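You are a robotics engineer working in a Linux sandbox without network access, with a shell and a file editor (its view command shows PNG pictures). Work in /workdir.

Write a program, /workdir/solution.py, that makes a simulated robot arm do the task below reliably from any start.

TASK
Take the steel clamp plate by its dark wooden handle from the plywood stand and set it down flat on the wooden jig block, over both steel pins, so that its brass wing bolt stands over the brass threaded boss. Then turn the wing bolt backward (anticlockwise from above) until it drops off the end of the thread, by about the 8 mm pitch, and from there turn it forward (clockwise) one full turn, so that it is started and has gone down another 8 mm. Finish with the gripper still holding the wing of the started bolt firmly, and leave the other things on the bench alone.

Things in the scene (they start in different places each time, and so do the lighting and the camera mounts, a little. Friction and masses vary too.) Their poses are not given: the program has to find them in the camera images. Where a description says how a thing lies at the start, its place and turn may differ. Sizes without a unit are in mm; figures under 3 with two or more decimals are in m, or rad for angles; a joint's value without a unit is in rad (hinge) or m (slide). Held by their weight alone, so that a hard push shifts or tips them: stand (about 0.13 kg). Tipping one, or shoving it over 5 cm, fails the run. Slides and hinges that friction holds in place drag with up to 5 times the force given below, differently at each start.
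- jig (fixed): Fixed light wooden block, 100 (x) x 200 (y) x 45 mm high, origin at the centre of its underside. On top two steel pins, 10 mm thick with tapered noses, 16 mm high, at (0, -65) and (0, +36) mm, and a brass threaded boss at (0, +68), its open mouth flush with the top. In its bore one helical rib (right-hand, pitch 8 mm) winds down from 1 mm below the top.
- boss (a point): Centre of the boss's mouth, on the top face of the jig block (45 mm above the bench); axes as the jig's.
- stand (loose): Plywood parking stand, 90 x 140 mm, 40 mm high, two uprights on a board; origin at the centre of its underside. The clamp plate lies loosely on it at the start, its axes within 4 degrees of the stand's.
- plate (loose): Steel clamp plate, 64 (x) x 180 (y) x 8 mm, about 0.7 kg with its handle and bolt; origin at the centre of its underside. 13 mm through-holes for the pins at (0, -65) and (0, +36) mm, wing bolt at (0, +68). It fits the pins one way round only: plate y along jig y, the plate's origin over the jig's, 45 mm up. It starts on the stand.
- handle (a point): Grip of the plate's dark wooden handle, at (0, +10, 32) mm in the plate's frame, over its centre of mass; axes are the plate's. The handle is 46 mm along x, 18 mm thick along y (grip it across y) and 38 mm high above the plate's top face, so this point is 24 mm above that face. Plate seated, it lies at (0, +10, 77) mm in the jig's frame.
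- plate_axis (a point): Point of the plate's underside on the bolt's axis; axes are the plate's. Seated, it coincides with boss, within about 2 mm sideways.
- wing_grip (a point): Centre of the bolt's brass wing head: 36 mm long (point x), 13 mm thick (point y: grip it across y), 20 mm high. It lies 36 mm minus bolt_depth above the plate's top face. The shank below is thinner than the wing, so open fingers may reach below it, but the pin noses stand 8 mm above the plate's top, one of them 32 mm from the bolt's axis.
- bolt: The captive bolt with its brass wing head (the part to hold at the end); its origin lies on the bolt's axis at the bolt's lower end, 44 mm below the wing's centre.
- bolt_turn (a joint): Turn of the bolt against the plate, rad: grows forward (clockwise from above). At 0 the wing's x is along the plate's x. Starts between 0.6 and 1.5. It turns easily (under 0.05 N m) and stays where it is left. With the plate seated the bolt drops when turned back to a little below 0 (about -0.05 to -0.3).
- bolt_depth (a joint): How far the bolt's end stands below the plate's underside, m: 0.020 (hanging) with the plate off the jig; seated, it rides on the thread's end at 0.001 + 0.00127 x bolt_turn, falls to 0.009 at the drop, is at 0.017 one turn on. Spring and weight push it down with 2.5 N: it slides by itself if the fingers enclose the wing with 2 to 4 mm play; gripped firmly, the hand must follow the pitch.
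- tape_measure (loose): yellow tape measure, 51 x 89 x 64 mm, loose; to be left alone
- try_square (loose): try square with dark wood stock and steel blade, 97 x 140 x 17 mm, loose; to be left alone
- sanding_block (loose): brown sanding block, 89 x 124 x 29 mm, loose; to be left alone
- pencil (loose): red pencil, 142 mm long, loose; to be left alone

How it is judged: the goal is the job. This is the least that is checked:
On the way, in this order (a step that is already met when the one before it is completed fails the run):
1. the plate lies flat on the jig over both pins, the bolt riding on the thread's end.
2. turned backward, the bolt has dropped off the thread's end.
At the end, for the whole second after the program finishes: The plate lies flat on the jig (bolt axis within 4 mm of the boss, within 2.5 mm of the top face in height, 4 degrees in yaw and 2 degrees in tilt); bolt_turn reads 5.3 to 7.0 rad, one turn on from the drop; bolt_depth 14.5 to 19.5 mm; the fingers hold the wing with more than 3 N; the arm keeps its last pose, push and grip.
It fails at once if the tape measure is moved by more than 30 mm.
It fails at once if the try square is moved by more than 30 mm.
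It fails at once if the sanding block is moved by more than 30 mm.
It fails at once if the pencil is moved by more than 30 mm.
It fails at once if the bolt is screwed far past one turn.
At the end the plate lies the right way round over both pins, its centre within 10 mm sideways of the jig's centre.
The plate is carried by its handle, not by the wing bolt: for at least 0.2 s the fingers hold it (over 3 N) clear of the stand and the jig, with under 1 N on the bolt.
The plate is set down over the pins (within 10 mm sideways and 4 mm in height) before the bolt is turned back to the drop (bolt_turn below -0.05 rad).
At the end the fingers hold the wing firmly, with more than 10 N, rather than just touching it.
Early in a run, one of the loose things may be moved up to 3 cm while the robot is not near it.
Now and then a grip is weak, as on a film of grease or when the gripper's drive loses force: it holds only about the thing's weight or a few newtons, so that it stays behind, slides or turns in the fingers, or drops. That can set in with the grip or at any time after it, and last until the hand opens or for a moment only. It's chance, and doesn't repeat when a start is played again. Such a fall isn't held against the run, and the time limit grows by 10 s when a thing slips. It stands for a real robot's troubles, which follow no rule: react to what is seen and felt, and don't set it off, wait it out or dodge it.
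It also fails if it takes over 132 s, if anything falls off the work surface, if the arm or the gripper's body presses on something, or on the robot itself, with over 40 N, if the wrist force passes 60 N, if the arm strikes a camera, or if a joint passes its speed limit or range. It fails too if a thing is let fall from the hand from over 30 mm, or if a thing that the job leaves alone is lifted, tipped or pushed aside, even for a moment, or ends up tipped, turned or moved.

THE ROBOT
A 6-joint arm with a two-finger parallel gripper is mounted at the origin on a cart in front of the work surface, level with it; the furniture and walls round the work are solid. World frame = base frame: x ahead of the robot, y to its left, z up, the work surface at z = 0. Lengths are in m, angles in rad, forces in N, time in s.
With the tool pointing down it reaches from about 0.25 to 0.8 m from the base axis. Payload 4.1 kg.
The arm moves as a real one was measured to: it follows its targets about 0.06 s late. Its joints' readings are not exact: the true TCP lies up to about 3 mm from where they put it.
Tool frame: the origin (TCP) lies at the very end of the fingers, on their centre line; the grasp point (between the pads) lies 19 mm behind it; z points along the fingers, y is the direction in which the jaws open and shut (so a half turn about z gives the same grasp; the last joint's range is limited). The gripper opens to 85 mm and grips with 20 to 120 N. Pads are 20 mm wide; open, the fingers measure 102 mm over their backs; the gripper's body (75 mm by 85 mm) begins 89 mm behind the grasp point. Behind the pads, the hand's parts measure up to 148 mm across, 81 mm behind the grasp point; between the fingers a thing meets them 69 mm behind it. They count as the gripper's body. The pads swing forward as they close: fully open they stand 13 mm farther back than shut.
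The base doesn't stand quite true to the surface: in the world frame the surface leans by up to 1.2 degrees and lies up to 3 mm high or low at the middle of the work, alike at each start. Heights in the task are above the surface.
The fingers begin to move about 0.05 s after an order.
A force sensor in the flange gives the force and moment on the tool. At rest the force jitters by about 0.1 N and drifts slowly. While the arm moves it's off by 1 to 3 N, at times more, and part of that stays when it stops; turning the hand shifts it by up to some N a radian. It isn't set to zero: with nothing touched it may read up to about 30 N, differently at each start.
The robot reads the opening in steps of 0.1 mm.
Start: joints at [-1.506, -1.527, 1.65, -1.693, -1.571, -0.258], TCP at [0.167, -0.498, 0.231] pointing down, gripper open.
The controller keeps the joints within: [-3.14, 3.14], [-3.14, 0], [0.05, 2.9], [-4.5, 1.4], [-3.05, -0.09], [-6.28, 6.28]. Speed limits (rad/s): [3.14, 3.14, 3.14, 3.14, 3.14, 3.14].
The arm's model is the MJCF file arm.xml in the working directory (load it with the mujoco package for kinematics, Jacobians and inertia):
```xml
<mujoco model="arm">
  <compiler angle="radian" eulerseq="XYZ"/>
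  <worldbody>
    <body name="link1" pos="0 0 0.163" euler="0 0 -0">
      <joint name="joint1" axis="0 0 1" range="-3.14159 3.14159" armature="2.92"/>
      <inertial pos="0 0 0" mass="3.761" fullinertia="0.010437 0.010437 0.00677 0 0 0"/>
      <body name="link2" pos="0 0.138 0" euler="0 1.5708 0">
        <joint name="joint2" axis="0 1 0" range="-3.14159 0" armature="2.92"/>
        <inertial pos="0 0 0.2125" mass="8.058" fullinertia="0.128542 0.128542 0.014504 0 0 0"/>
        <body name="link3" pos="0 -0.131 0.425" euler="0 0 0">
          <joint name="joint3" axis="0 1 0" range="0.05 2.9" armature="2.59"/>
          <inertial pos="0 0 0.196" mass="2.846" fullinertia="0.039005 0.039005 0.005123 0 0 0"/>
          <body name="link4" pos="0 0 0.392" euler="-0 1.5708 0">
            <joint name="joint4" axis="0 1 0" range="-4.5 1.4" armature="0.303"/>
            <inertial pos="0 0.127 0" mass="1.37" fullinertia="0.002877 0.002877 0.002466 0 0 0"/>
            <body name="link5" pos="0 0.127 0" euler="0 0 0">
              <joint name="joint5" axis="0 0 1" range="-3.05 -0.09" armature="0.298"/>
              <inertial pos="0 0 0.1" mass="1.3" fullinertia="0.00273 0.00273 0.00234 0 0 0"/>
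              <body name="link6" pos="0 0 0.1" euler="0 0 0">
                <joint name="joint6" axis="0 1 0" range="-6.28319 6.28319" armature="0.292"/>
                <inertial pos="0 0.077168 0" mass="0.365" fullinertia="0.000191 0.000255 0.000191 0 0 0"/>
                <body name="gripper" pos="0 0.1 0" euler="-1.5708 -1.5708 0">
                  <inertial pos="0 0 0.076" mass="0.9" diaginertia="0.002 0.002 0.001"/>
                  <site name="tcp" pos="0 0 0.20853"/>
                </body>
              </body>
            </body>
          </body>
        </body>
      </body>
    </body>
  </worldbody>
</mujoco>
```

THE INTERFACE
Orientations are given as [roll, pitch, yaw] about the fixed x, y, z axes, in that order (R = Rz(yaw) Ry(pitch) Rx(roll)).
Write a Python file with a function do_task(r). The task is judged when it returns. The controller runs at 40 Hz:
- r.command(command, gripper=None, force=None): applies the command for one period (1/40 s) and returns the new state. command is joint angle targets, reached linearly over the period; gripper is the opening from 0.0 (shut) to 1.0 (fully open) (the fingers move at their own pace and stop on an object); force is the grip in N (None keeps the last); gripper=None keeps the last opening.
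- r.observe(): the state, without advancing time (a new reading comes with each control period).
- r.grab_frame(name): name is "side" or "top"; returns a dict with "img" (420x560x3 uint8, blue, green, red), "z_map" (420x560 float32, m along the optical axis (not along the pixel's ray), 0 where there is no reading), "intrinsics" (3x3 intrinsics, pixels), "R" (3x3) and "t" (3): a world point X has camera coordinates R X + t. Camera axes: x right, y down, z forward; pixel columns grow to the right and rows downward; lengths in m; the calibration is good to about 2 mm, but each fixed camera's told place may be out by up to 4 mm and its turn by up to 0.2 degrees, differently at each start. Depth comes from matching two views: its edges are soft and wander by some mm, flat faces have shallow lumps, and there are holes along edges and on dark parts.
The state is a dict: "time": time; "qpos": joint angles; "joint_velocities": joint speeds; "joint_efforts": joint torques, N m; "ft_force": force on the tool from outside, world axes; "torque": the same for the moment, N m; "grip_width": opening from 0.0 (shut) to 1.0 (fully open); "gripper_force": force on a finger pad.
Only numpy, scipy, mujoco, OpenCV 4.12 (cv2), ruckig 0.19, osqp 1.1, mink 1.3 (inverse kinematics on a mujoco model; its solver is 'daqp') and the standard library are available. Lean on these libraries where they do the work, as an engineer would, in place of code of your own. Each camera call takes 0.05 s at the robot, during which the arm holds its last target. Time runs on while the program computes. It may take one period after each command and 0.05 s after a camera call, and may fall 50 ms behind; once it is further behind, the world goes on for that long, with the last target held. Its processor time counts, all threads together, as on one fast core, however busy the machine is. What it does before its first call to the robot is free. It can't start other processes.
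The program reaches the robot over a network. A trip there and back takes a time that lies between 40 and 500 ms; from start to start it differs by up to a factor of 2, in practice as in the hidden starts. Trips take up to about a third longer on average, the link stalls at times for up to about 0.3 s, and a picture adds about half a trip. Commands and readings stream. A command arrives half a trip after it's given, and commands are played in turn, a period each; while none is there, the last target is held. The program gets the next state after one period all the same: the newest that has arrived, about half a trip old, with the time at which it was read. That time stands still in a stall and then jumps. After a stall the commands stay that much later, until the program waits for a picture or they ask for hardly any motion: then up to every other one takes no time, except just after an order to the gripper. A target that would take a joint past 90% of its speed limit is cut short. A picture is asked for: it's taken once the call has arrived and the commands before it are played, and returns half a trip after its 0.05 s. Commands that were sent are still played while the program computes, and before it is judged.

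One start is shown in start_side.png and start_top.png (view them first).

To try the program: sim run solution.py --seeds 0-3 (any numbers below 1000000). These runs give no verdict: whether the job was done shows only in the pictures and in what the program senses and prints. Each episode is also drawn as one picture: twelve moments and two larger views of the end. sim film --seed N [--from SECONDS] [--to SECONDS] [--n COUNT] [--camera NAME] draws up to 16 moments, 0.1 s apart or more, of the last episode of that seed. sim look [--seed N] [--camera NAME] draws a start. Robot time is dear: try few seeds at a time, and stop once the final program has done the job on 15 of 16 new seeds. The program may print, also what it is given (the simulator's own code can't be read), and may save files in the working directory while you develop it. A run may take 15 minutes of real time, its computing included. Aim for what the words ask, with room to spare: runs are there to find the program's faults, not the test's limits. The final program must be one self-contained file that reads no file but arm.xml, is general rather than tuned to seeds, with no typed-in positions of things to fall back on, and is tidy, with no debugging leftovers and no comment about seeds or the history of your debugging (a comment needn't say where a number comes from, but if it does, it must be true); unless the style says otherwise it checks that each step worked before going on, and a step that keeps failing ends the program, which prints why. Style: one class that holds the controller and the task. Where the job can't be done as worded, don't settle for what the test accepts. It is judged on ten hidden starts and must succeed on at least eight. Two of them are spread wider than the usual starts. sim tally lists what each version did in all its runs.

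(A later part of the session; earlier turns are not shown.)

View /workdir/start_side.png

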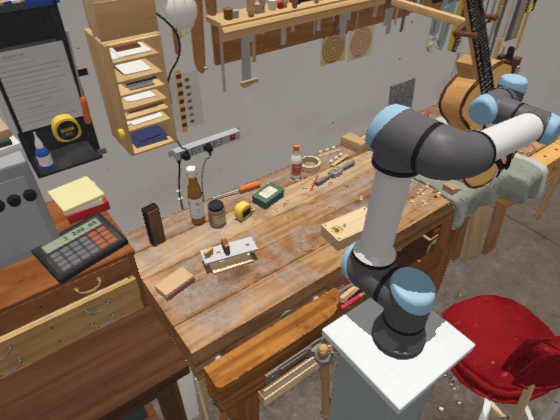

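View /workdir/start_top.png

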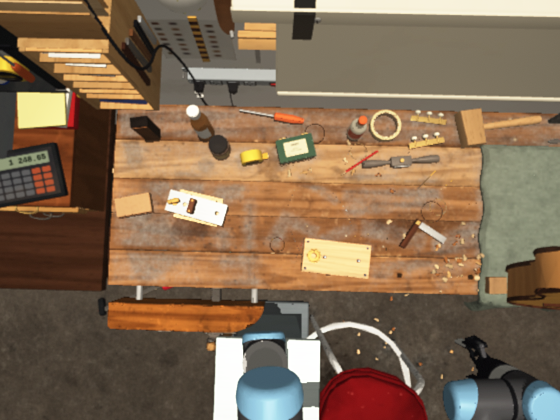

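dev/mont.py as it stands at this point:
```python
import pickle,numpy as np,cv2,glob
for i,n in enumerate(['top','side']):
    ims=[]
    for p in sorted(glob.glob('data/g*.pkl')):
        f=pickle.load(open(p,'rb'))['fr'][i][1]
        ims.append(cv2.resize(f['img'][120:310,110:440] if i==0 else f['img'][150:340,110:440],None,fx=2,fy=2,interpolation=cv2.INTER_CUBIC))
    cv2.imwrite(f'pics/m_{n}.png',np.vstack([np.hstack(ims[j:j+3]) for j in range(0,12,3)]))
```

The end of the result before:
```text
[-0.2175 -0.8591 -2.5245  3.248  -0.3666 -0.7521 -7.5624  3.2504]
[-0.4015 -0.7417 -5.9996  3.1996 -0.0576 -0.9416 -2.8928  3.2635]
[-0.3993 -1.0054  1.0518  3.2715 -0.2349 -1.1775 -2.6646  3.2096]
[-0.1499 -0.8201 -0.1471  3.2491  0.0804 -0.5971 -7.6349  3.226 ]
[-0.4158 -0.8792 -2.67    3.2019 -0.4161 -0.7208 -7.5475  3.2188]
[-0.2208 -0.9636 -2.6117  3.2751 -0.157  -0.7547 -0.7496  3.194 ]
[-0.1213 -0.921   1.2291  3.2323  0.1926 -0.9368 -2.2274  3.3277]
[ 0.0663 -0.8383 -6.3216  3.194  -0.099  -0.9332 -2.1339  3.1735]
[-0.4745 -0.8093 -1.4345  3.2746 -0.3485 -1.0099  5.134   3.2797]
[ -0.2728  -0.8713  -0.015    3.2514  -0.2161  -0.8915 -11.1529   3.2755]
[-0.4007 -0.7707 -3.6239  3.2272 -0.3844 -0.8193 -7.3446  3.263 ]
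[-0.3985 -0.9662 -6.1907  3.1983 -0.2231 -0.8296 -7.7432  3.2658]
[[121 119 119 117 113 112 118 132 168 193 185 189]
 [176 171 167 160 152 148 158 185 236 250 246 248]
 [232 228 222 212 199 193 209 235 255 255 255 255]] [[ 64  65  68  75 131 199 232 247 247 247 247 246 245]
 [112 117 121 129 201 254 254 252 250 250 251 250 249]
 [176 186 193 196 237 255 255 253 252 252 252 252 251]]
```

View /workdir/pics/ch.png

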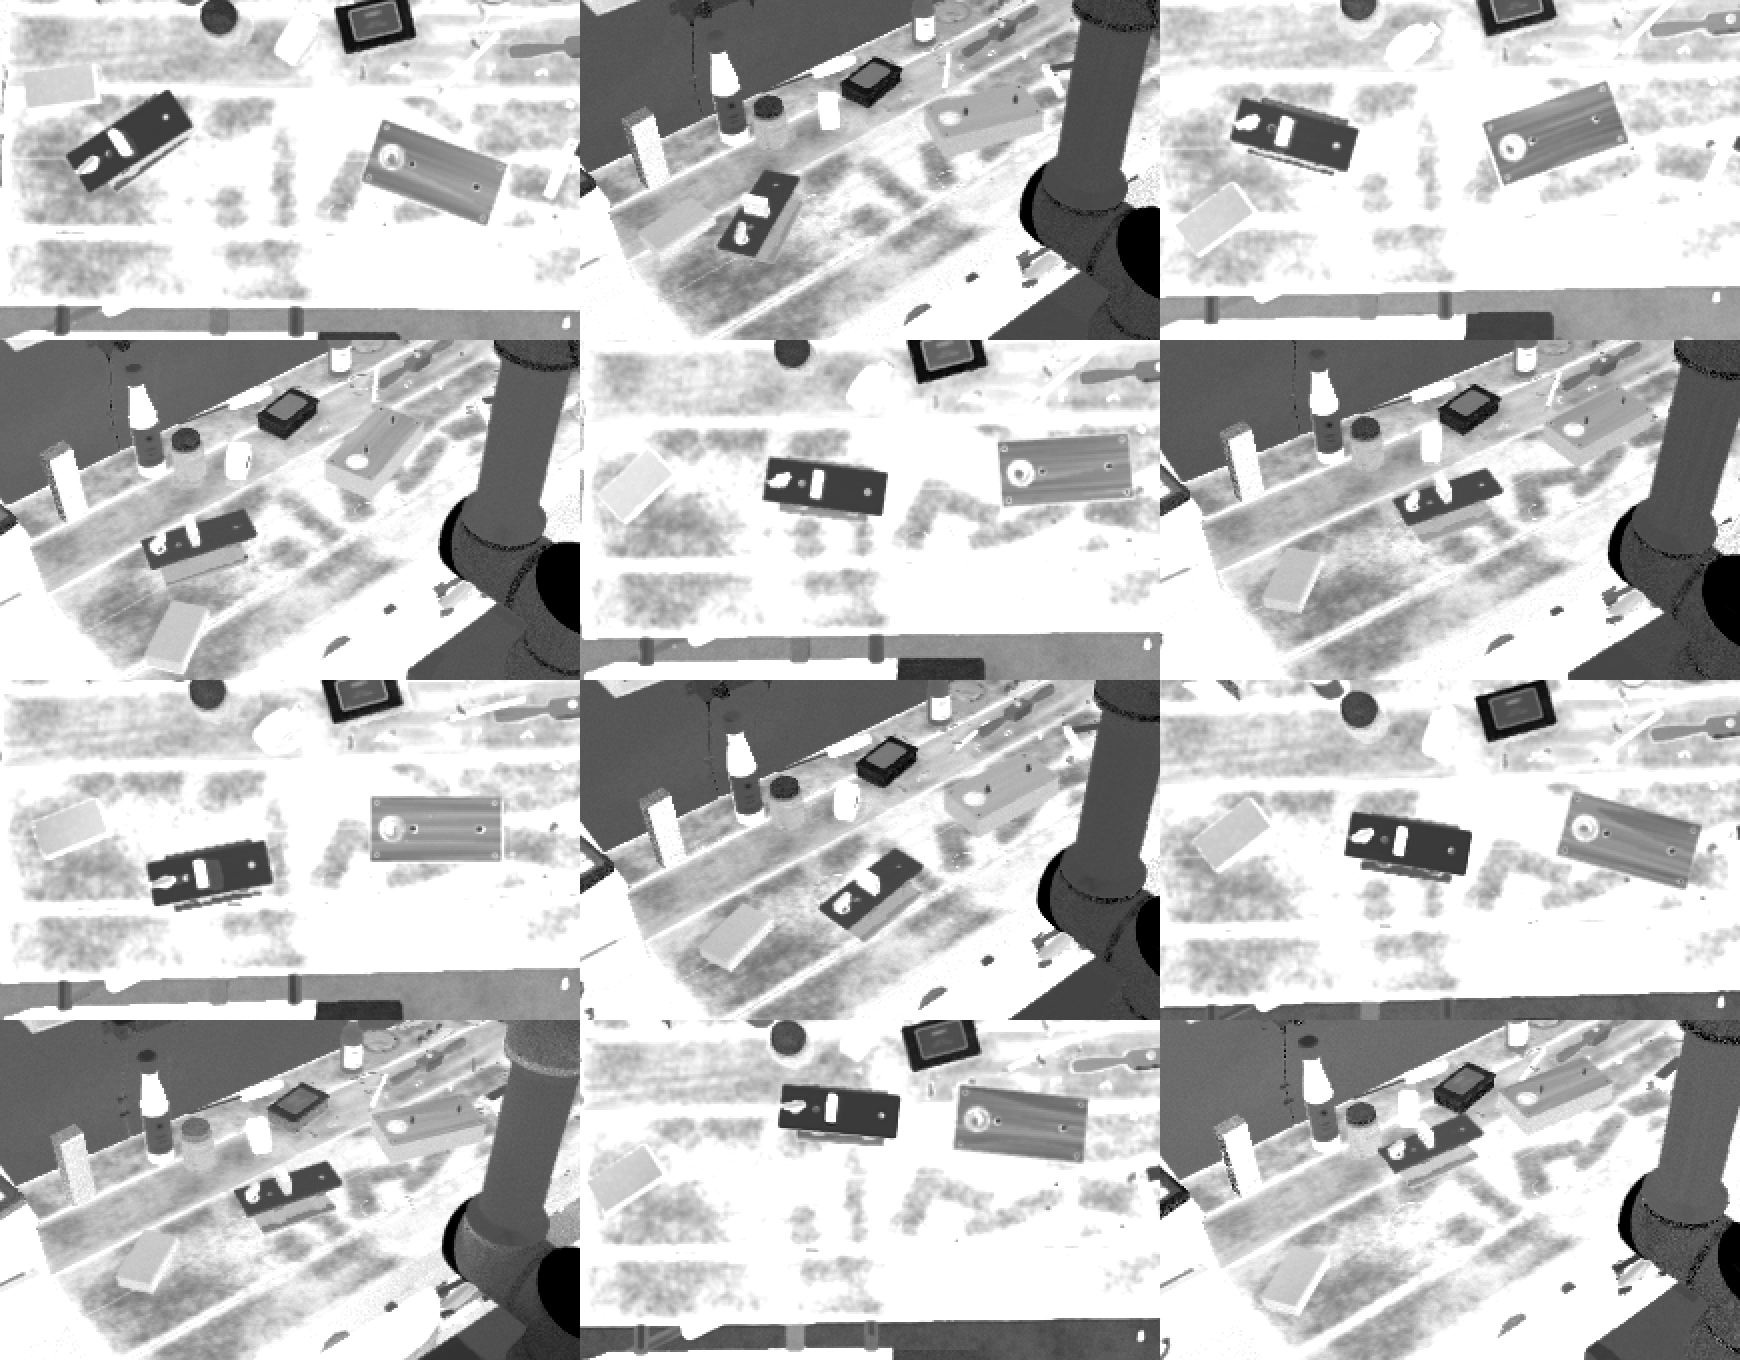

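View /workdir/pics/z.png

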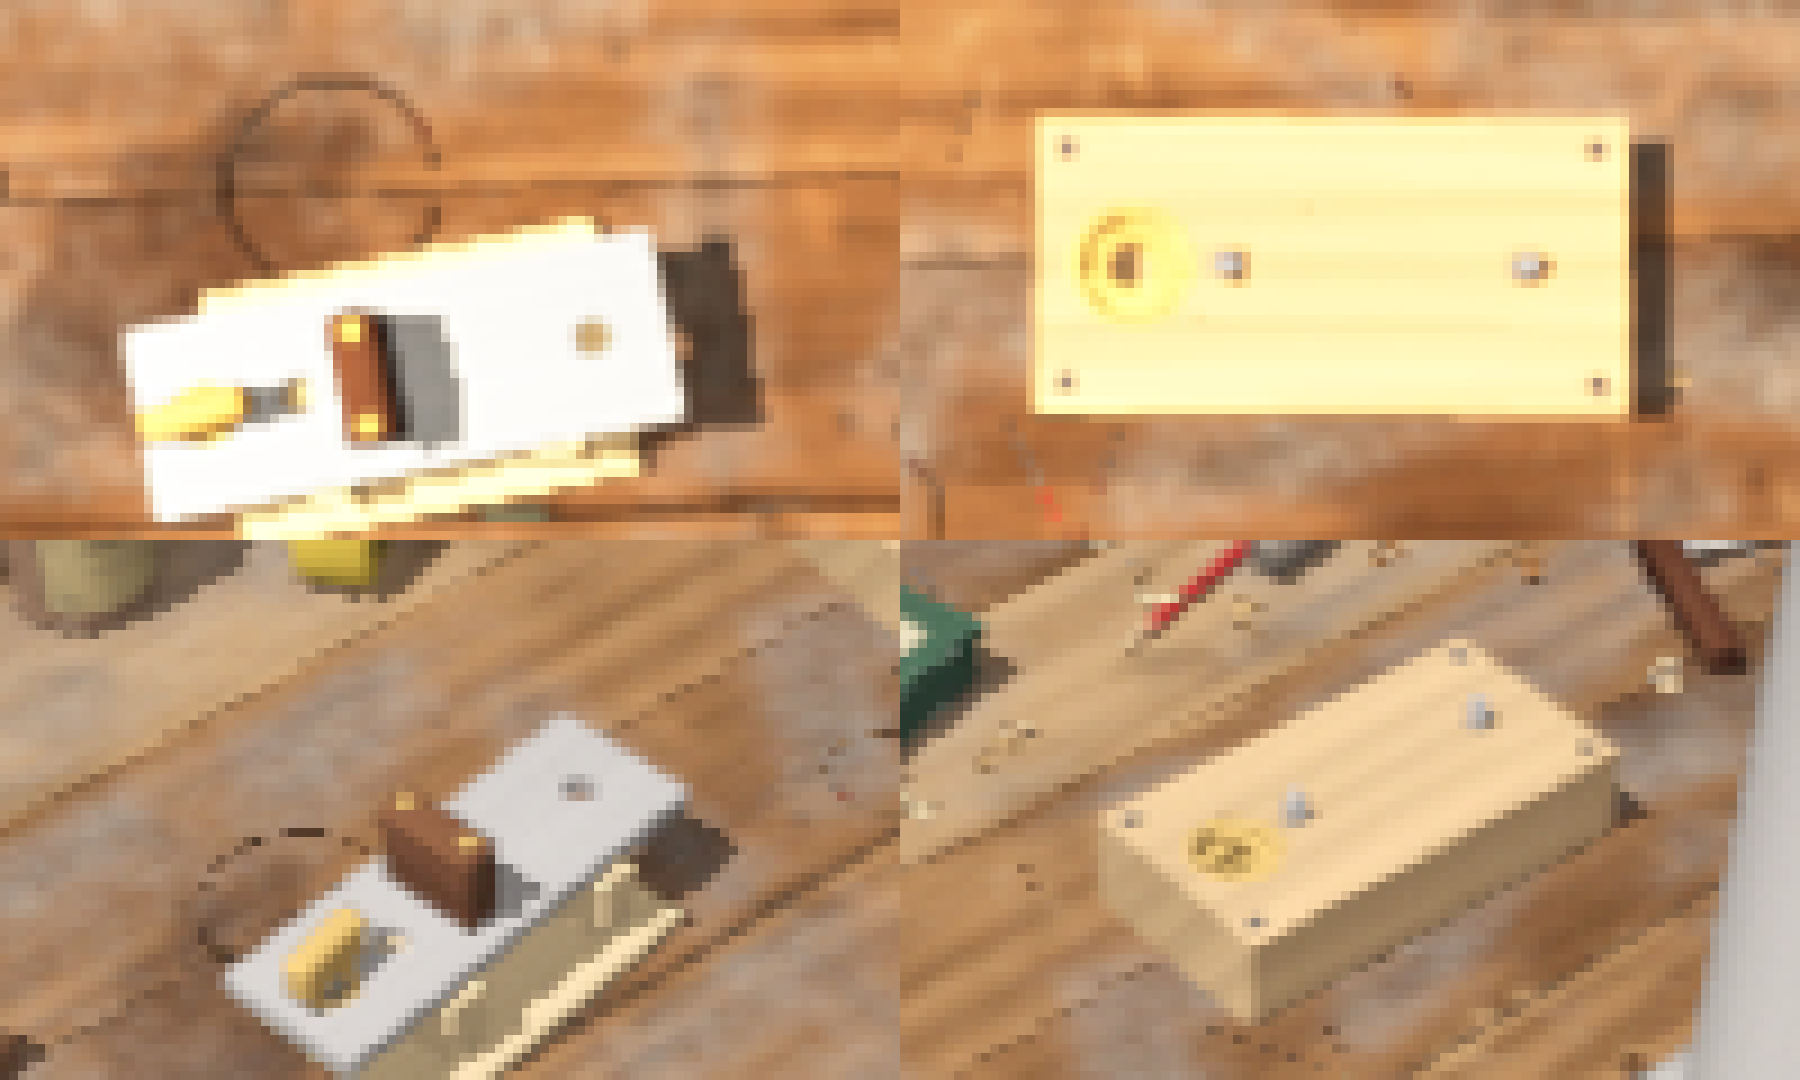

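```bash
cd /workdir; cat > dev/vis.py <<'E'
import numpy as np, cv2
from types import SimpleNamespace
from scipy.optimize import least_squares
from scipy.spatial.transform import Rotation
from scipy.ndimage import map_coordinates
MM=1e-3
PLATE=(64*MM,180*MM,8*MM); JIG=(100*MM,200*MM,45*MM)
def pose(p=(0,0,0),rv=(0,0,0)):
    T=np.eye(4);T[:3,:3]=Rotation.from_rotvec(rv).as_matrix();T[:3,3]=p;return T
def apply(T,P): return np.asarray(P)@T[:3,:3].T+T[:3,3]
def yaw_of(T): return np.arctan2(T[1,0],T[0,0])
def mkview(f,cam=None):
    if cam is None:
        cam=np.eye(4);cam[:3,:3]=f['R'];cam[:3,3]=f['t']
    return SimpleNamespace(img=f['img'].astype(np.float32),z=f['z_map'],K=f['intrinsics'],cam=cam)
def cloud(v):
    r,c=np.indices(v.z.shape);K=v.K
    return apply(np.linalg.inv(v.cam),np.dstack([(c-K[0,2])/K[0,0]*v.z,(r-K[1,2])/K[1,1]*v.z,v.z]))
def project(v,P):
    C=apply(v.cam,P)@v.K.T
    return C[...,:2]/C[...,2:],C[...,2]
def sample(im,uv):
    u=uv.reshape(-1,uv.shape[-2],2).astype(np.float32)
    o=cv2.remap(im,u,None,cv2.INTER_LINEAR,borderMode=cv2.BORDER_REPLICATE)
    return o.reshape(uv.shape[:-1]+im.shape[2:])
def fit_plane(P,band):
    A=np.c_[P[:,:2],np.ones(len(P))];k=np.ones(len(P),bool)
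    for _ in range(6):
        c=np.linalg.lstsq(A[k],P[k,2],rcond=None)[0];k=abs(P[:,2]-A@c)<band
    return c
def bench(v):
    P=cloud(v)[v.z>0]
    P=P[(abs(P[:,0]-.5)<.22)&(abs(P[:,1])<.45)&(abs(P[:,2])<.025)]
    a,b,c=fit_plane(P,.007)
    return pose((.5,0,c+a*.5),(b,-a,0))@pose((-.5,0,0))
def steel(img):
    return (abs(img[...,2]-img[...,0])<.07*(img[...,2]+img[...,0]))&(img[...,0]>70)
def match(v,ev,size,depth):
    s=v.K[0,0]/depth;n=int(np.hypot(*size[:2])*s/2)+5
    r,c=np.mgrid[-n:n+1,-n:n+1]/s;best=(-9,)
    for a in np.radians(np.arange(0,180,4)):
        x=abs(c*np.cos(a)+r*np.sin(a))-size[0]/2;y=abs(r*np.cos(a)-c*np.sin(a))-size[1]/2
        d=np.maximum(x,y);i=d<0;o=(d>.003)&(d<.014)
        t=(i/i.sum()-.6*o/o.sum()).astype(np.float32)
        _,sc,_,at=cv2.minMaxLoc(cv2.filter2D(ev.astype(np.float32),-1,t))
        if sc>best[0]:best=(sc,at,a)
    return best
def outline(size):
    P=[];N=[];S=[]
    for k,(ax,sg) in enumerate([(0,1),(0,-1),(1,1),(1,-1)]):
        h=size[1-ax]/2-.005
        for s in np.linspace(-h,h,int(2*h/.004)):
            p=np.zeros(3);p[ax]=sg*size[ax]/2;p[1-ax]=s;p[2]=size[2];n=np.zeros(3);n[ax]=sg
            P.append(p);N.append(n);S.append(k)
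    return np.array(P),np.array(N),np.array(S)
def edges(v,T,size,reach):
    P,N,S=outline(size)
    uv,z=project(v,apply(T,P))
    t=project(v,apply(T,P+1e-3*np.cross([0,0,1],N)))[0]-uv
    n=np.c_[-t[:,1],t[:,0]];n/=np.linalg.norm(n,axis=1)[:,None]
    n*=np.sign(((project(v,apply(T,P+1e-3*N))[0]-uv)*n).sum(1))[:,None]
    s=np.arange(-reach,reach+.01,.25)
    at=uv[:,None]+s[:,None]*n[:,None]
    f=lambda d:sample(v.img,at+d*n[:,None])
    diff=f(-.75)-f(.75)
    ins=f(-1.5)
    if size is PLATE:
        g=np.linalg.norm(diff,axis=2)
        good=steel(ins)
    else:
        g=np.maximum(diff[...,:2].sum(2),0);good=np.ones(g.shape,bool)
    pk=np.zeros(g.shape,bool);pk[:,1:-1]=(g[:,1:-1]>=g[:,:-2])&(g[:,1:-1]>g[:,2:])
    sc=np.where(pk&good&(g>20),g*np.exp(-.5*(s/reach)**2),0)
    k=sc.argmax(1);i=np.arange(len(k))
    w=np.maximum(g-.6*g[i,k][:,None],0)*(abs(s-s[k][:,None])<1.1)
    off=(w*s).sum(1)/(w.sum(1)+1e-9)
    zz=np.where(v.z>0,v.z,9).astype(np.float32)
    near=sample(cv2.erode(zz,np.ones((3,3))),uv[None])[0]
    vis=near>z-.04
    ok=(sc[i,k]>0)&vis
    return SimpleNamespace(P=P[ok],n=n[ok],uv=(uv+off[:,None]*n)[ok],S=S[ok],vis=vis,off=off[ok])
def fit(model,sig,reaches=(5,3,2,2)):
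    x=np.zeros(len(sig));sig=np.array(sig)
    for reach in reaches:
        E=[edges(v,T,s,reach) for v,T,s in model(x*sig)]
        def res(x): return np.concatenate([((project(v,apply(T,e.P))[0]-e.uv)*e.n).sum(1) for (v,T,s),e in zip(model(x*sig),E)])
        x=least_squares(lambda x:np.r_[res(x),.3*x],x,loss='soft_l1' if reach>2 else 'cauchy',f_scale=.4,max_nfev=10).x
    return x*sig,res(x),E
E
cat > dev/p2.py <<'E'
import pickle,glob,sys,time;sys.path.insert(0,'dev')
from vis import *
np.set_printoptions(precision=2,suppress=True,linewidth=200)
for p in sorted(glob.glob('data/g*.pkl')):
    d=pickle.load(open(p,'rb'));V=[mkview(f) for n,f in d['fr'][:2]]
    for v in V: v.cam=v.cam@bench(v)
    top,side=V;C=cloud(top);work=(abs(C[...,0]-.5)<.28)&(abs(C[...,1])<.55)&(top.z>0)
    out=[];t0=time.time()
    for size,ev,z in [(JIG,work&(abs(C[...,2]-.045)<.015)&~steel(top.img),0),(PLATE,work&steel(top.img)&(C[...,2]<.12),.04)]:
        sc,(u,w),a=match(top,ev,size,1.34)
        c=np.median(C[w-2:w+3,u-2:u+3].reshape(-1,3),0)
        dirn=top.cam[:3,:3].T@[np.cos(a),np.sin(a),0];yaw=(np.arctan2(dirn[1],dirn[0])+np.pi/2)%np.pi-np.pi/2
        T0=pose((c[0],c[1],z),(0,0,yaw));o=[]
        for v in V:
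            m=lambda x:[(v,T0@pose((x[0],x[1],0),(0,0,x[2])),size)]
            x,r,E=fit(m,[.02,.02,.1]);T=m(x)[0][1]
            o.append(np.r_[T[:2,3]*1e3,np.degrees(yaw_of(T))])
            print('   ',len(r),'%.2f'%np.mean(abs(r)<.6),np.array([np.median(r[E[0].S==k]) if (E[0].S==k).any() else 9 for k in range(4)]),end='')
        print();out.append((round(sc,2),o[0],o[1]-o[0]))
    print(p,*out[0],*out[1],time.time()-t0)
E
OMP_NUM_THREADS=1 python3 dev/p2.py
```

```text
    138 1.00 [-0.2  -0.26 -0.23 -0.25]    138 1.00 [-0.07 -0.06 -0.14 -0.11]
    92 0.59 [-1.13 -0.1  -1.14 -0.13]    100 1.00 [-0.1  -0.11  0.    0.01]
data/g00.pkl 0.94 [ 509.55 -158.33  -19.59] [-6.16  4.37  0.16] 0.81 [555.13 298.47  33.55] [-7.65  5.48  0.09] 4.480042457580566
    138 0.92 [-0.3  -0.29 -0.28 -0.59]    138 1.00 [-0.12 -0.08 -0.08 -0.11]
    90 0.90 [-0.37 -0.14 -0.55 -0.19]    97 1.00 [-0.09 -0.05 -0.15 -0.17]
data/g01.pkl 0.9 [ 535.46 -119.09   18.03] [ 2.1  -8.41 -0.15] 0.77 [539.76 271.71 -16.28] [ 3.02 -7.97  0.05] 4.326698303222656
    138 1.00 [-0.14 -0.16 -0.18 -0.21]    138 0.98 [-0.06 -0.08 -0.12 -0.16]
    87 0.82 [-0.67 -0.13 -0.4  -0.29]    96 0.97 [-0.13 -0.08 -0.24 -0.2 ]
data/g02.pkl 0.91 [ 550.6  -249.43    3.25] [ 1.86 -1.82 -0.46] 0.8 [529.08 115.71  -8.24] [ 4.42 -1.16 -0.14] 4.483280897140503
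    138 1.00 [-0.21 -0.23 -0.23 -0.19]    138 0.98 [-0.09 -0.08 -0.19 -0.24]
    76 0.78 [-0.61 -0.1  -0.84 -0.15]    101 0.86 [-0.15 -0.11 -0.22 -1.07]
data/g03.pkl 0.9 [ 522.77 -175.6    -2.04] [5.26 3.41 0.14] 0.76 [464.59 170.2    9.41] [4.27 8.5  0.09] 4.528539180755615
    138 1.00 [-0.21 -0.19 -0.1  -0.11]    138 0.97 [-0.15 -0.12 -0.16 -0.32]
    83 0.86 [-0.57 -0.12 -0.46 -0.26]    95 1.00 [-0.12 -0.05 -0.13 -0.11]
data/g04.pkl 0.89 [ 527.03 -231.79  -17.09] [ 6.76 -1.6   0.35] 0.76 [531.73  98.9  -11.42] [ 4.94 -1.24  0.39] 4.745210409164429
    138 1.00 [-0.18 -0.19 -0.24 -0.19]    135 0.93 [-0.28 -0.13 -0.09 -0.15]
    102 0.63 [-1.14 -0.23 -0.74 -0.14]    92 0.96 [-0.09 -0.05 -0.17 -0.07]
data/g05.pkl 0.89 [ 600.62 -189.13   -7.16] [0.83 1.69 0.09] 0.81 [624.83  89.3   -6.81] [-0.3   3.38  0.64] 4.5727760791778564
    138 1.00 [-0.25 -0.23 -0.29 -0.27]    138 1.00 [-0.01 -0.03 -0.15 -0.18]
    87 0.68 [-0.99 -0.08 -0.65 -0.23]    99 1.00 [-0.1  -0.07 -0.16 -0.23]
data/g06.pkl 0.83 [ 471.5  -104.83   -4.72] [ 2.25  1.22 -0.55] 0.8 [579.13 292.51  -5.37] [ 4.33  2.6  -0.12] 4.334082126617432
    138 1.00 [-0.27 -0.19 -0.24 -0.23]    138 0.97 [ 0.01 -0.01 -0.15 -0.24]
    108 0.89 [-0.01 -0.06 -0.83 -0.2 ]    99 1.00 [-0.09 -0.08 -0.22 -0.32]
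data/g07.pkl 0.92 [576.19 -61.38 -10.78] [-2.17  3.08 -0.29] 0.76 [445.58 169.29 -11.56] [-0.25  2.08  0.01] 4.002246618270874
    138 1.00 [-0.24 -0.27 -0.42 -0.29]    138 1.00 [-0.04 -0.01 -0.04 -0.07]
    95 0.63 [-1.02 -0.16 -1.08 -0.13]    98 1.00 [-0.09 -0.1  -0.03 -0.1 ]
data/g08.pkl 0.88 [ 531.76 -143.67   -7.48] [-4.48 -1.47  0.21] 0.78 [415.89 278.72  15.83] [-3.36 -2.14 -0.75] 4.508795976638794
    138 1.00 [-0.19 -0.17 -0.09 -0.08]    138 1.00 [ 0.01 -0.03 -0.05 -0.08]
    87 0.84 [-0.64 -0.12 -0.36 -0.48]    98 0.99 [-0.1  -0.05 -0.23 -0.17]
data/g09.pkl 0.92 [ 535.24 -143.27   11.01] [-2.7   4.62  0.03] 0.73 [475.61 101.2  -12.62] [-1.99  3.11  0.7 ] 4.136260747909546
    138 1.00 [-0.16 -0.14 -0.26 -0.25]    138 1.00 [-0.05 -0.04 -0.13 -0.18]
    107 0.96 [-0.3  -0.15 -0.36 -0.21]    90 0.98 [-0.08 -0.05 -0.25 -0.36]
data/g10.pkl 0.89 [ 538.78 -143.71  -14.2 ] [1.36 2.11 0.  ] 0.8 [445.6   66.64  -6.69] [2.13 3.1  0.1 ] 4.662830591201782
    138 0.93 [-0.35 -0.31 -0.58 -0.34]    135 0.98 [-0.19 -0.17 -0.2  -0.27]
    107 0.58 [-0.31 -0.71 -1.1  -0.15]    90 0.78 [-0.24 -0.2  -1.49 -0.08]
data/g11.pkl 0.93 [ 509.72 -265.27    3.94] [19.55 -1.99  0.22] 0.82 [467.73 123.06   3.02] [16.86 -0.31  0.23] 4.2348432540893555
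```

```bash
cd /workdir; cat > dev/k.py <<'E'
import mujoco,numpy as np,time,pickle,sys,cv2
sys.path.insert(0,'dev')
m=mujoco.MjModel.from_xml_path('arm.xml');d=mujoco.MjData(m)
d.qpos[:]=[-1.506,-1.527,1.65,-1.693,-1.571,-0.258];mujoco.mj_forward(m,d);print(d.site_xpos,d.site_xmat.reshape(3,3))
from vis import *
f=pickle.load(open('data/g00.pkl','rb'))['fr'][0][1];v=mkview(f)
import cProfile
cProfile.run("C=cloud(v);bench(v);match(v,steel(v.img),PLATE,1.34)",sort='tottime')
E
OMP_NUM_THREADS=1 python3 dev/k.py | head -20; python3 -c "
import mink,inspect,ruckig;print(inspect.signature(mink.solve_ik),inspect.signature(mink.FrameTask.__init__));print([a for a in dir(ruckig.InputParameter) if a[0]!='_'])"
```

```text
[[ 0.16650997 -0.49766221  0.23088619]] [[ 3.17223155e-01 -9.48350886e-01 -2.58767906e-04]
 [-9.48350559e-01 -3.17223261e-01  7.87633287e-04]
 [-8.29039924e-04 -4.45282840e-06 -9.99999656e-01]]
         945 function calls in 2.487 seconds

   Ordered by: internal time

   ncalls  tottime  percall  cumtime  percall filename:lineno(function)
       45    2.049    0.046    2.049    0.046 {filter2D}
        2    0.219    0.109    0.219    0.109 vis.py:10(apply)
        2    0.078    0.039    0.359    0.180 vis.py:16(cloud)
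        2    0.061    0.030    0.061    0.030 _shape_base_impl.py:676(dstack)
        6    0.014    0.002    0.015    0.002 _linalg.py:2442(lstsq)
        1    0.014    0.014    2.084    2.084 vis.py:38(match)
        1    0.013    0.013    0.122    0.122 vis.py:31(bench)
        1    0.010    0.010    0.026    0.026 vis.py:26(fit_plane)
       45    0.008    0.000    0.008    0.000 {minMaxLoc}
      110    0.007    0.000    0.007    0.000 {method 'astype' of 'numpy.ndarray' objects}
       90    0.003    0.000    0.003    0.000 {method 'reduce' of 'numpy.ufunc' objects}
      100    0.002    0.000    0.002    0.000 {built-in method builtins.abs}
(configuration: mink.configuration.Configuration, tasks: Sequence[mink.tasks.task.BaseTask], dt: float, solver: str, damping: float = 1e-12, safety_break: bool = False, limits: Optional[Sequence[mink.limits.limit.Limit]] = None, constraints: Optional[Sequence[mink.tasks.task.Task]] = None, **kwargs) -> numpy.ndarray (self, frame_name: 'str | int', frame_type: 'str', position_cost: 'npt.ArrayLike', orientation_cost: 'npt.ArrayLike', gain: 'float' = 1.0, lm_damping: 'float' = 0.0)
['control_interface', 'current_acceleration', 'current_position', 'current_velocity', 'degrees_of_freedom', 'duration_discretization', 'enabled', 'intermediate_positions', 'interrupt_calculation_duration', 'max_acceleration', 'max_jerk', 'max_position', 'max_velocity', 'min_acceleration', 'min_position', 'min_velocity', 'minimum_duration', 'per_dof_control_interface', 'per_dof_synchronization', 'per_section_max_acceleration', 'per_section_max_jerk', 'per_section_max_position', 'per_section_max_velocity', 'per_section_min_acceleration', 'per_section_min_position', 'per_section_min_velocity', 'per_section_minimum_duration', 'synchronization', 'target_acceleration', 'target_position', 'target_velocity', 'validate']
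```

```bash
cd /workdir; cat > dev/base.py <<'E'
import cv2, mink, mujoco, ruckig, numpy as np, pickle, os, time
from types import SimpleNamespace
from scipy.optimize import least_squares
from scipy.spatial.transform import Rotation
E
sed -n '6,$p' dev/vis.py >> dev/base.py
cat >> dev/base.py <<'E'
def cloud(v):
    r,c=np.indices(v.z.shape,np.float32);K=v.K.astype(np.float32)
    return cv2.transform(cv2.merge([(c-K[0,2])/K[0,0]*v.z,(r-K[1,2])/K[1,1]*v.z,v.z]),np.linalg.inv(v.cam)[:3])
def match(v,ev,size,depth):
    x0,y0,w,h=cv2.boundingRect(ev.astype(np.uint8))
    ev=cv2.pyrDown(ev[y0:y0+h,x0:x0+w].astype(np.float32))
    s=v.K[0,0]/depth/2;n=int(np.hypot(*size[:2])*s/2)+3
    r,c=np.mgrid[-n:n+1,-n:n+1]/s;best=(-9,)
    for a in np.radians(np.arange(0,180,5)):
        x=abs(c*np.cos(a)+r*np.sin(a))-size[0]/2;y=abs(r*np.cos(a)-c*np.sin(a))-size[1]/2
        d=np.maximum(x,y);i=d<0;o=(d>.003)&(d<.014)
        t=(i/i.sum()-.6*o/o.sum()).astype(np.float32)
        _,sc,_,at=cv2.minMaxLoc(cv2.filter2D(ev,-1,t,borderType=cv2.BORDER_CONSTANT))
        if sc>best[0]:best=(sc,(x0+2*at[0],y0+2*at[1]),a)
    return best
DOWN=pose(rv=(np.pi,0,0))
class Bot:
    def __init__(s,r):
        s.r=r;s.m=mujoco.MjModel.from_xml_path('arm.xml');s.cfg=mink.Configuration(s.m);s.fk=mink.Configuration(s.m)
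        s.task=mink.FrameTask('tcp','site',1.,.3);s.s=r.observe();s.q=s.s['qpos'].copy();s.B=np.eye(4);s.g=1.;s.F=60;s.log=[];s.fr=[];s.tag='';s.cams={}
    def tool(s,q):
        s.fk.update(q);return np.linalg.inv(s.B)@s.fk.get_transform_frame_to_world('tcp','site').as_matrix()
    def ik(s,T,q,n=2):
        s.cfg.update(q);s.task.set_target(mink.SE3.from_matrix(s.B@T))
        for _ in range(n): s.cfg.integrate_inplace(mink.solve_ik(s.cfg,[s.task],1.,'daqp',1e-9,limits=[]),1.)
        return s.cfg.q.copy()
    def tick(s,T=None):
        if T is not None: s.T=T;s.q=s.ik(T,s.q)
        s.s=s.r.command(s.q,s.g,s.F);s.log.append((s.tag,s.q.copy(),s.g,s.s))
    def wait(s,t):
        for _ in range(int(t*40)):s.tick()
    def prof(s,v,a):
        i=ruckig.InputParameter(1);i.target_position=[1.];i.max_velocity=[v];i.max_acceleration=[a];i.max_jerk=[6*a]
        t=ruckig.Trajectory(1);ruckig.Ruckig(1).calculate(i,t)
        return [t.at_time(min(x,t.duration))[0][0] for x in np.arange(.025,t.duration+.025,.025)]
    def move(s,T,v=.2,w=1.2,spin=None):
        A=s.T;d=T[:3,3]-A[:3,3];rv=Rotation.from_matrix(T[:3,:3]@A[:3,:3].T).as_rotvec() if spin is None else np.array([0,0,spin])
        k=1/max(np.linalg.norm(d)/v,np.linalg.norm(rv)/w,.02)
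        for u in s.prof(k,2.5*k):
            X=pose(rv=u*rv)@A;X[:3,3]=A[:3,3]+u*d;s.tick(X)
    def swing(s,T):
        q=s.q.copy();p=T[:3,3];q[0]=np.arctan2(p[1],p[0])-.27;q[5]=q[0]-yaw_of(T);q=s.ik(T,q,10);a=s.q.copy();k=1.2/abs(q-a).max()
        for u in s.prof(k,2*k): s.q=a+u*(q-a);s.tick()
        s.T=T
    def grab(s,n):
        f=s.r.grab_frame(n);s.fr.append((s.tag,n,f,s.q.copy()));return mkview(f,s.cams.get(n))
    def survey(s):
        V=[s.grab(n) for n in('top','side')];Bs=[bench(v) for v in V]
        for v,b in zip(V,Bs): v.cam=v.cam@b
        top,side=V;C=cloud(top);work=(abs(C[...,0]-.5)<.28)&(abs(C[...,1])<.55)&(top.z>0);T0=[];st=steel(top.img)
        for size,ev,z in [(JIG,work&(abs(C[...,2]-.045)<.015)&~st,0),(PLATE,work&st&(C[...,2]<.12),.04)]:
            sc,(u,w),a=match(top,ev,size,1.34)
            c=np.median(C[w-2:w+3,u-2:u+3].reshape(-1,3),0)
            dirn=top.cam[:3,:3].T@[np.cos(a),np.sin(a),0];yaw=(np.arctan2(dirn[1],dirn[0])+np.pi/2)%np.pi-np.pi/2
            T0.append(pose((c[0],c[1],z),(0,0,yaw)))
        def f1(v,T,size):
            m=lambda x:[(v,T@pose((x[0],x[1],0),(0,0,x[2])),size)]
            return m(fit(m,[.02,.02,.1])[0])[0][1]
        J=f1(top,T0[0],JIG);Js=f1(side,J,JIG);D=pose(Js[:3,3]-J[:3,3]);side.cam=side.cam@D
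        s.jig=J;s.plate=f1(side,T0[1],PLATE);s.cams=dict(top=top.cam,side=side.cam)
        s.B=Bs[0].copy();s.B[:3,3]+=.4*((Bs[1]@D)@[.5,0,0,1]-Bs[0]@[.5,0,0,1])[:3]
E
cat > dev/e1.py <<'E'
exec(open('dev/base.py').read())
def do_task(r):
    b=Bot(r)
    try: run(b)
    finally: pickle.dump(dict(log=b.log,fr=b.fr,B=b.B,cams=b.cams,jig=b.jig,plate=b.plate),open('data/e1.pkl','wb'))
def run(b):
    up=lambda z:pose((0,0,z))
    b.survey();print(b.r.observe()['time'])
    H=pose((0,.01,.018))@DOWN
    b.tag='swing';b.g=.52;b.swing(up(.07)@b.plate@H);b.wait(.5);b.tag='hover';v=b.grab('side');b.grab('top')
    m=lambda x:[(v,b.plate@pose((x[0],x[1],0),(0,0,x[2])),PLATE)]
    x,res,E=fit(m,[.02,.02,.1]);print(x,len(res),np.mean(abs(res)<.6))
    b.tag='down';b.move(b.plate@H,.06);b.wait(.8)
    b.tag='close';b.g=0;b.F=80;b.wait(1.5)
    b.tag='lift';b.move(up(.006)@b.T,.01);b.wait(1);b.tag='lift2';b.move(up(.042)@b.T,.08);b.wait(.5)
    b.tag='carry';A=up(.088)@b.jig
    b.move(A@pose(rv=(0,0,-1.))@H);b.wait(.4);b.tag='A';b.grab('top');b.grab('side')
    b.move(A@H);b.wait(.4);b.tag='B';V=[b.grab('top'),b.grab('side')]
    m=lambda x:[(v,A@pose(x[:3],(0,0,x[3])),PLATE) for v in V]
    x,res,E=fit(m,[.02,.02,.005,.02]);print(x,len(res),np.mean(abs(res)<.6))
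    H=pose(-x[:3])@H
    b.move(up(.068)@b.jig@H,.04);b.wait(1);b.tag='C';b.grab('top');b.grab('side');b.wait(.3)
    f0=b.s['ft_force'].copy();b.tag='lower'
    for i in range(600):
        f=b.s['ft_force']-f0
        if np.linalg.norm(f)>22:break
        if b.tool(b.s['qpos'])[2,3]-b.T[2,3]<.001: b.tick(up(-.0001)@b.T)
        else:b.tick()
    b.tag='held';b.wait(1);print(b.s['ft_force']-f0,(b.T@np.linalg.inv(H))[2,3])
    b.tag='open';b.g=.3;b.wait(1);b.tag='up';b.move(up(.06)@b.T,.1);b.wait(.3);b.grab('top');b.grab('side')
    b.g=0;b.move(b.jig@pose((0,.068,.108),(0,0,-1))@DOWN);b.wait(1);f0=b.s['ft_force'].copy();b.tag='touch';b.grab('top');b.grab('side')
    for i in range(300):
        f=b.s['ft_force']-f0
        if np.linalg.norm(f)>8:break
        if b.tool(b.s['qpos'])[2,3]-b.T[2,3]<.001: b.tick(up(-.0001)@b.T)
        else:b.tick()
    b.tag='held2';b.wait(1);b.move(up(.005)@b.T,.03);b.g=.45;b.wait(.6)
    b.tag='wdown';b.move(up(-.026)@b.T,.03);b.wait(.6);b.tag='wclose';b.F=20
    for w in np.arange(38,15.9,-.25):
        b.g=w/85;b.tick()
    b.wait(1);b.grab('side');b.tag='back';b.move(b.T,w=.6,spin=1.6);b.wait(1);b.grab('side')
E
sim run dev/e1.py --seeds 3 --film
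```

```text
seed 3: ran (54.86 s, 0.29 s of it while the program computed)
  peaks (forces smoothed over 0.04 s; joint_speed as a share of its limit): {'wrist_N': 16.85, 'joint_speed': 0.41}
  printed:
    0.8417
    [ 3.09813941e-04 -4.30012168e-05  8.92335247e-03] 90 0.6777777777777778
    [-0.00260843 -0.00241713 -0.00029582 -0.01287176] 95 0.7894736842105263
    [-5.82544438  2.98201492 21.90625078] 0.043399999999999314
seed 3 drawn, picture: /workdir/pics/film_13_3.png
1 run
```

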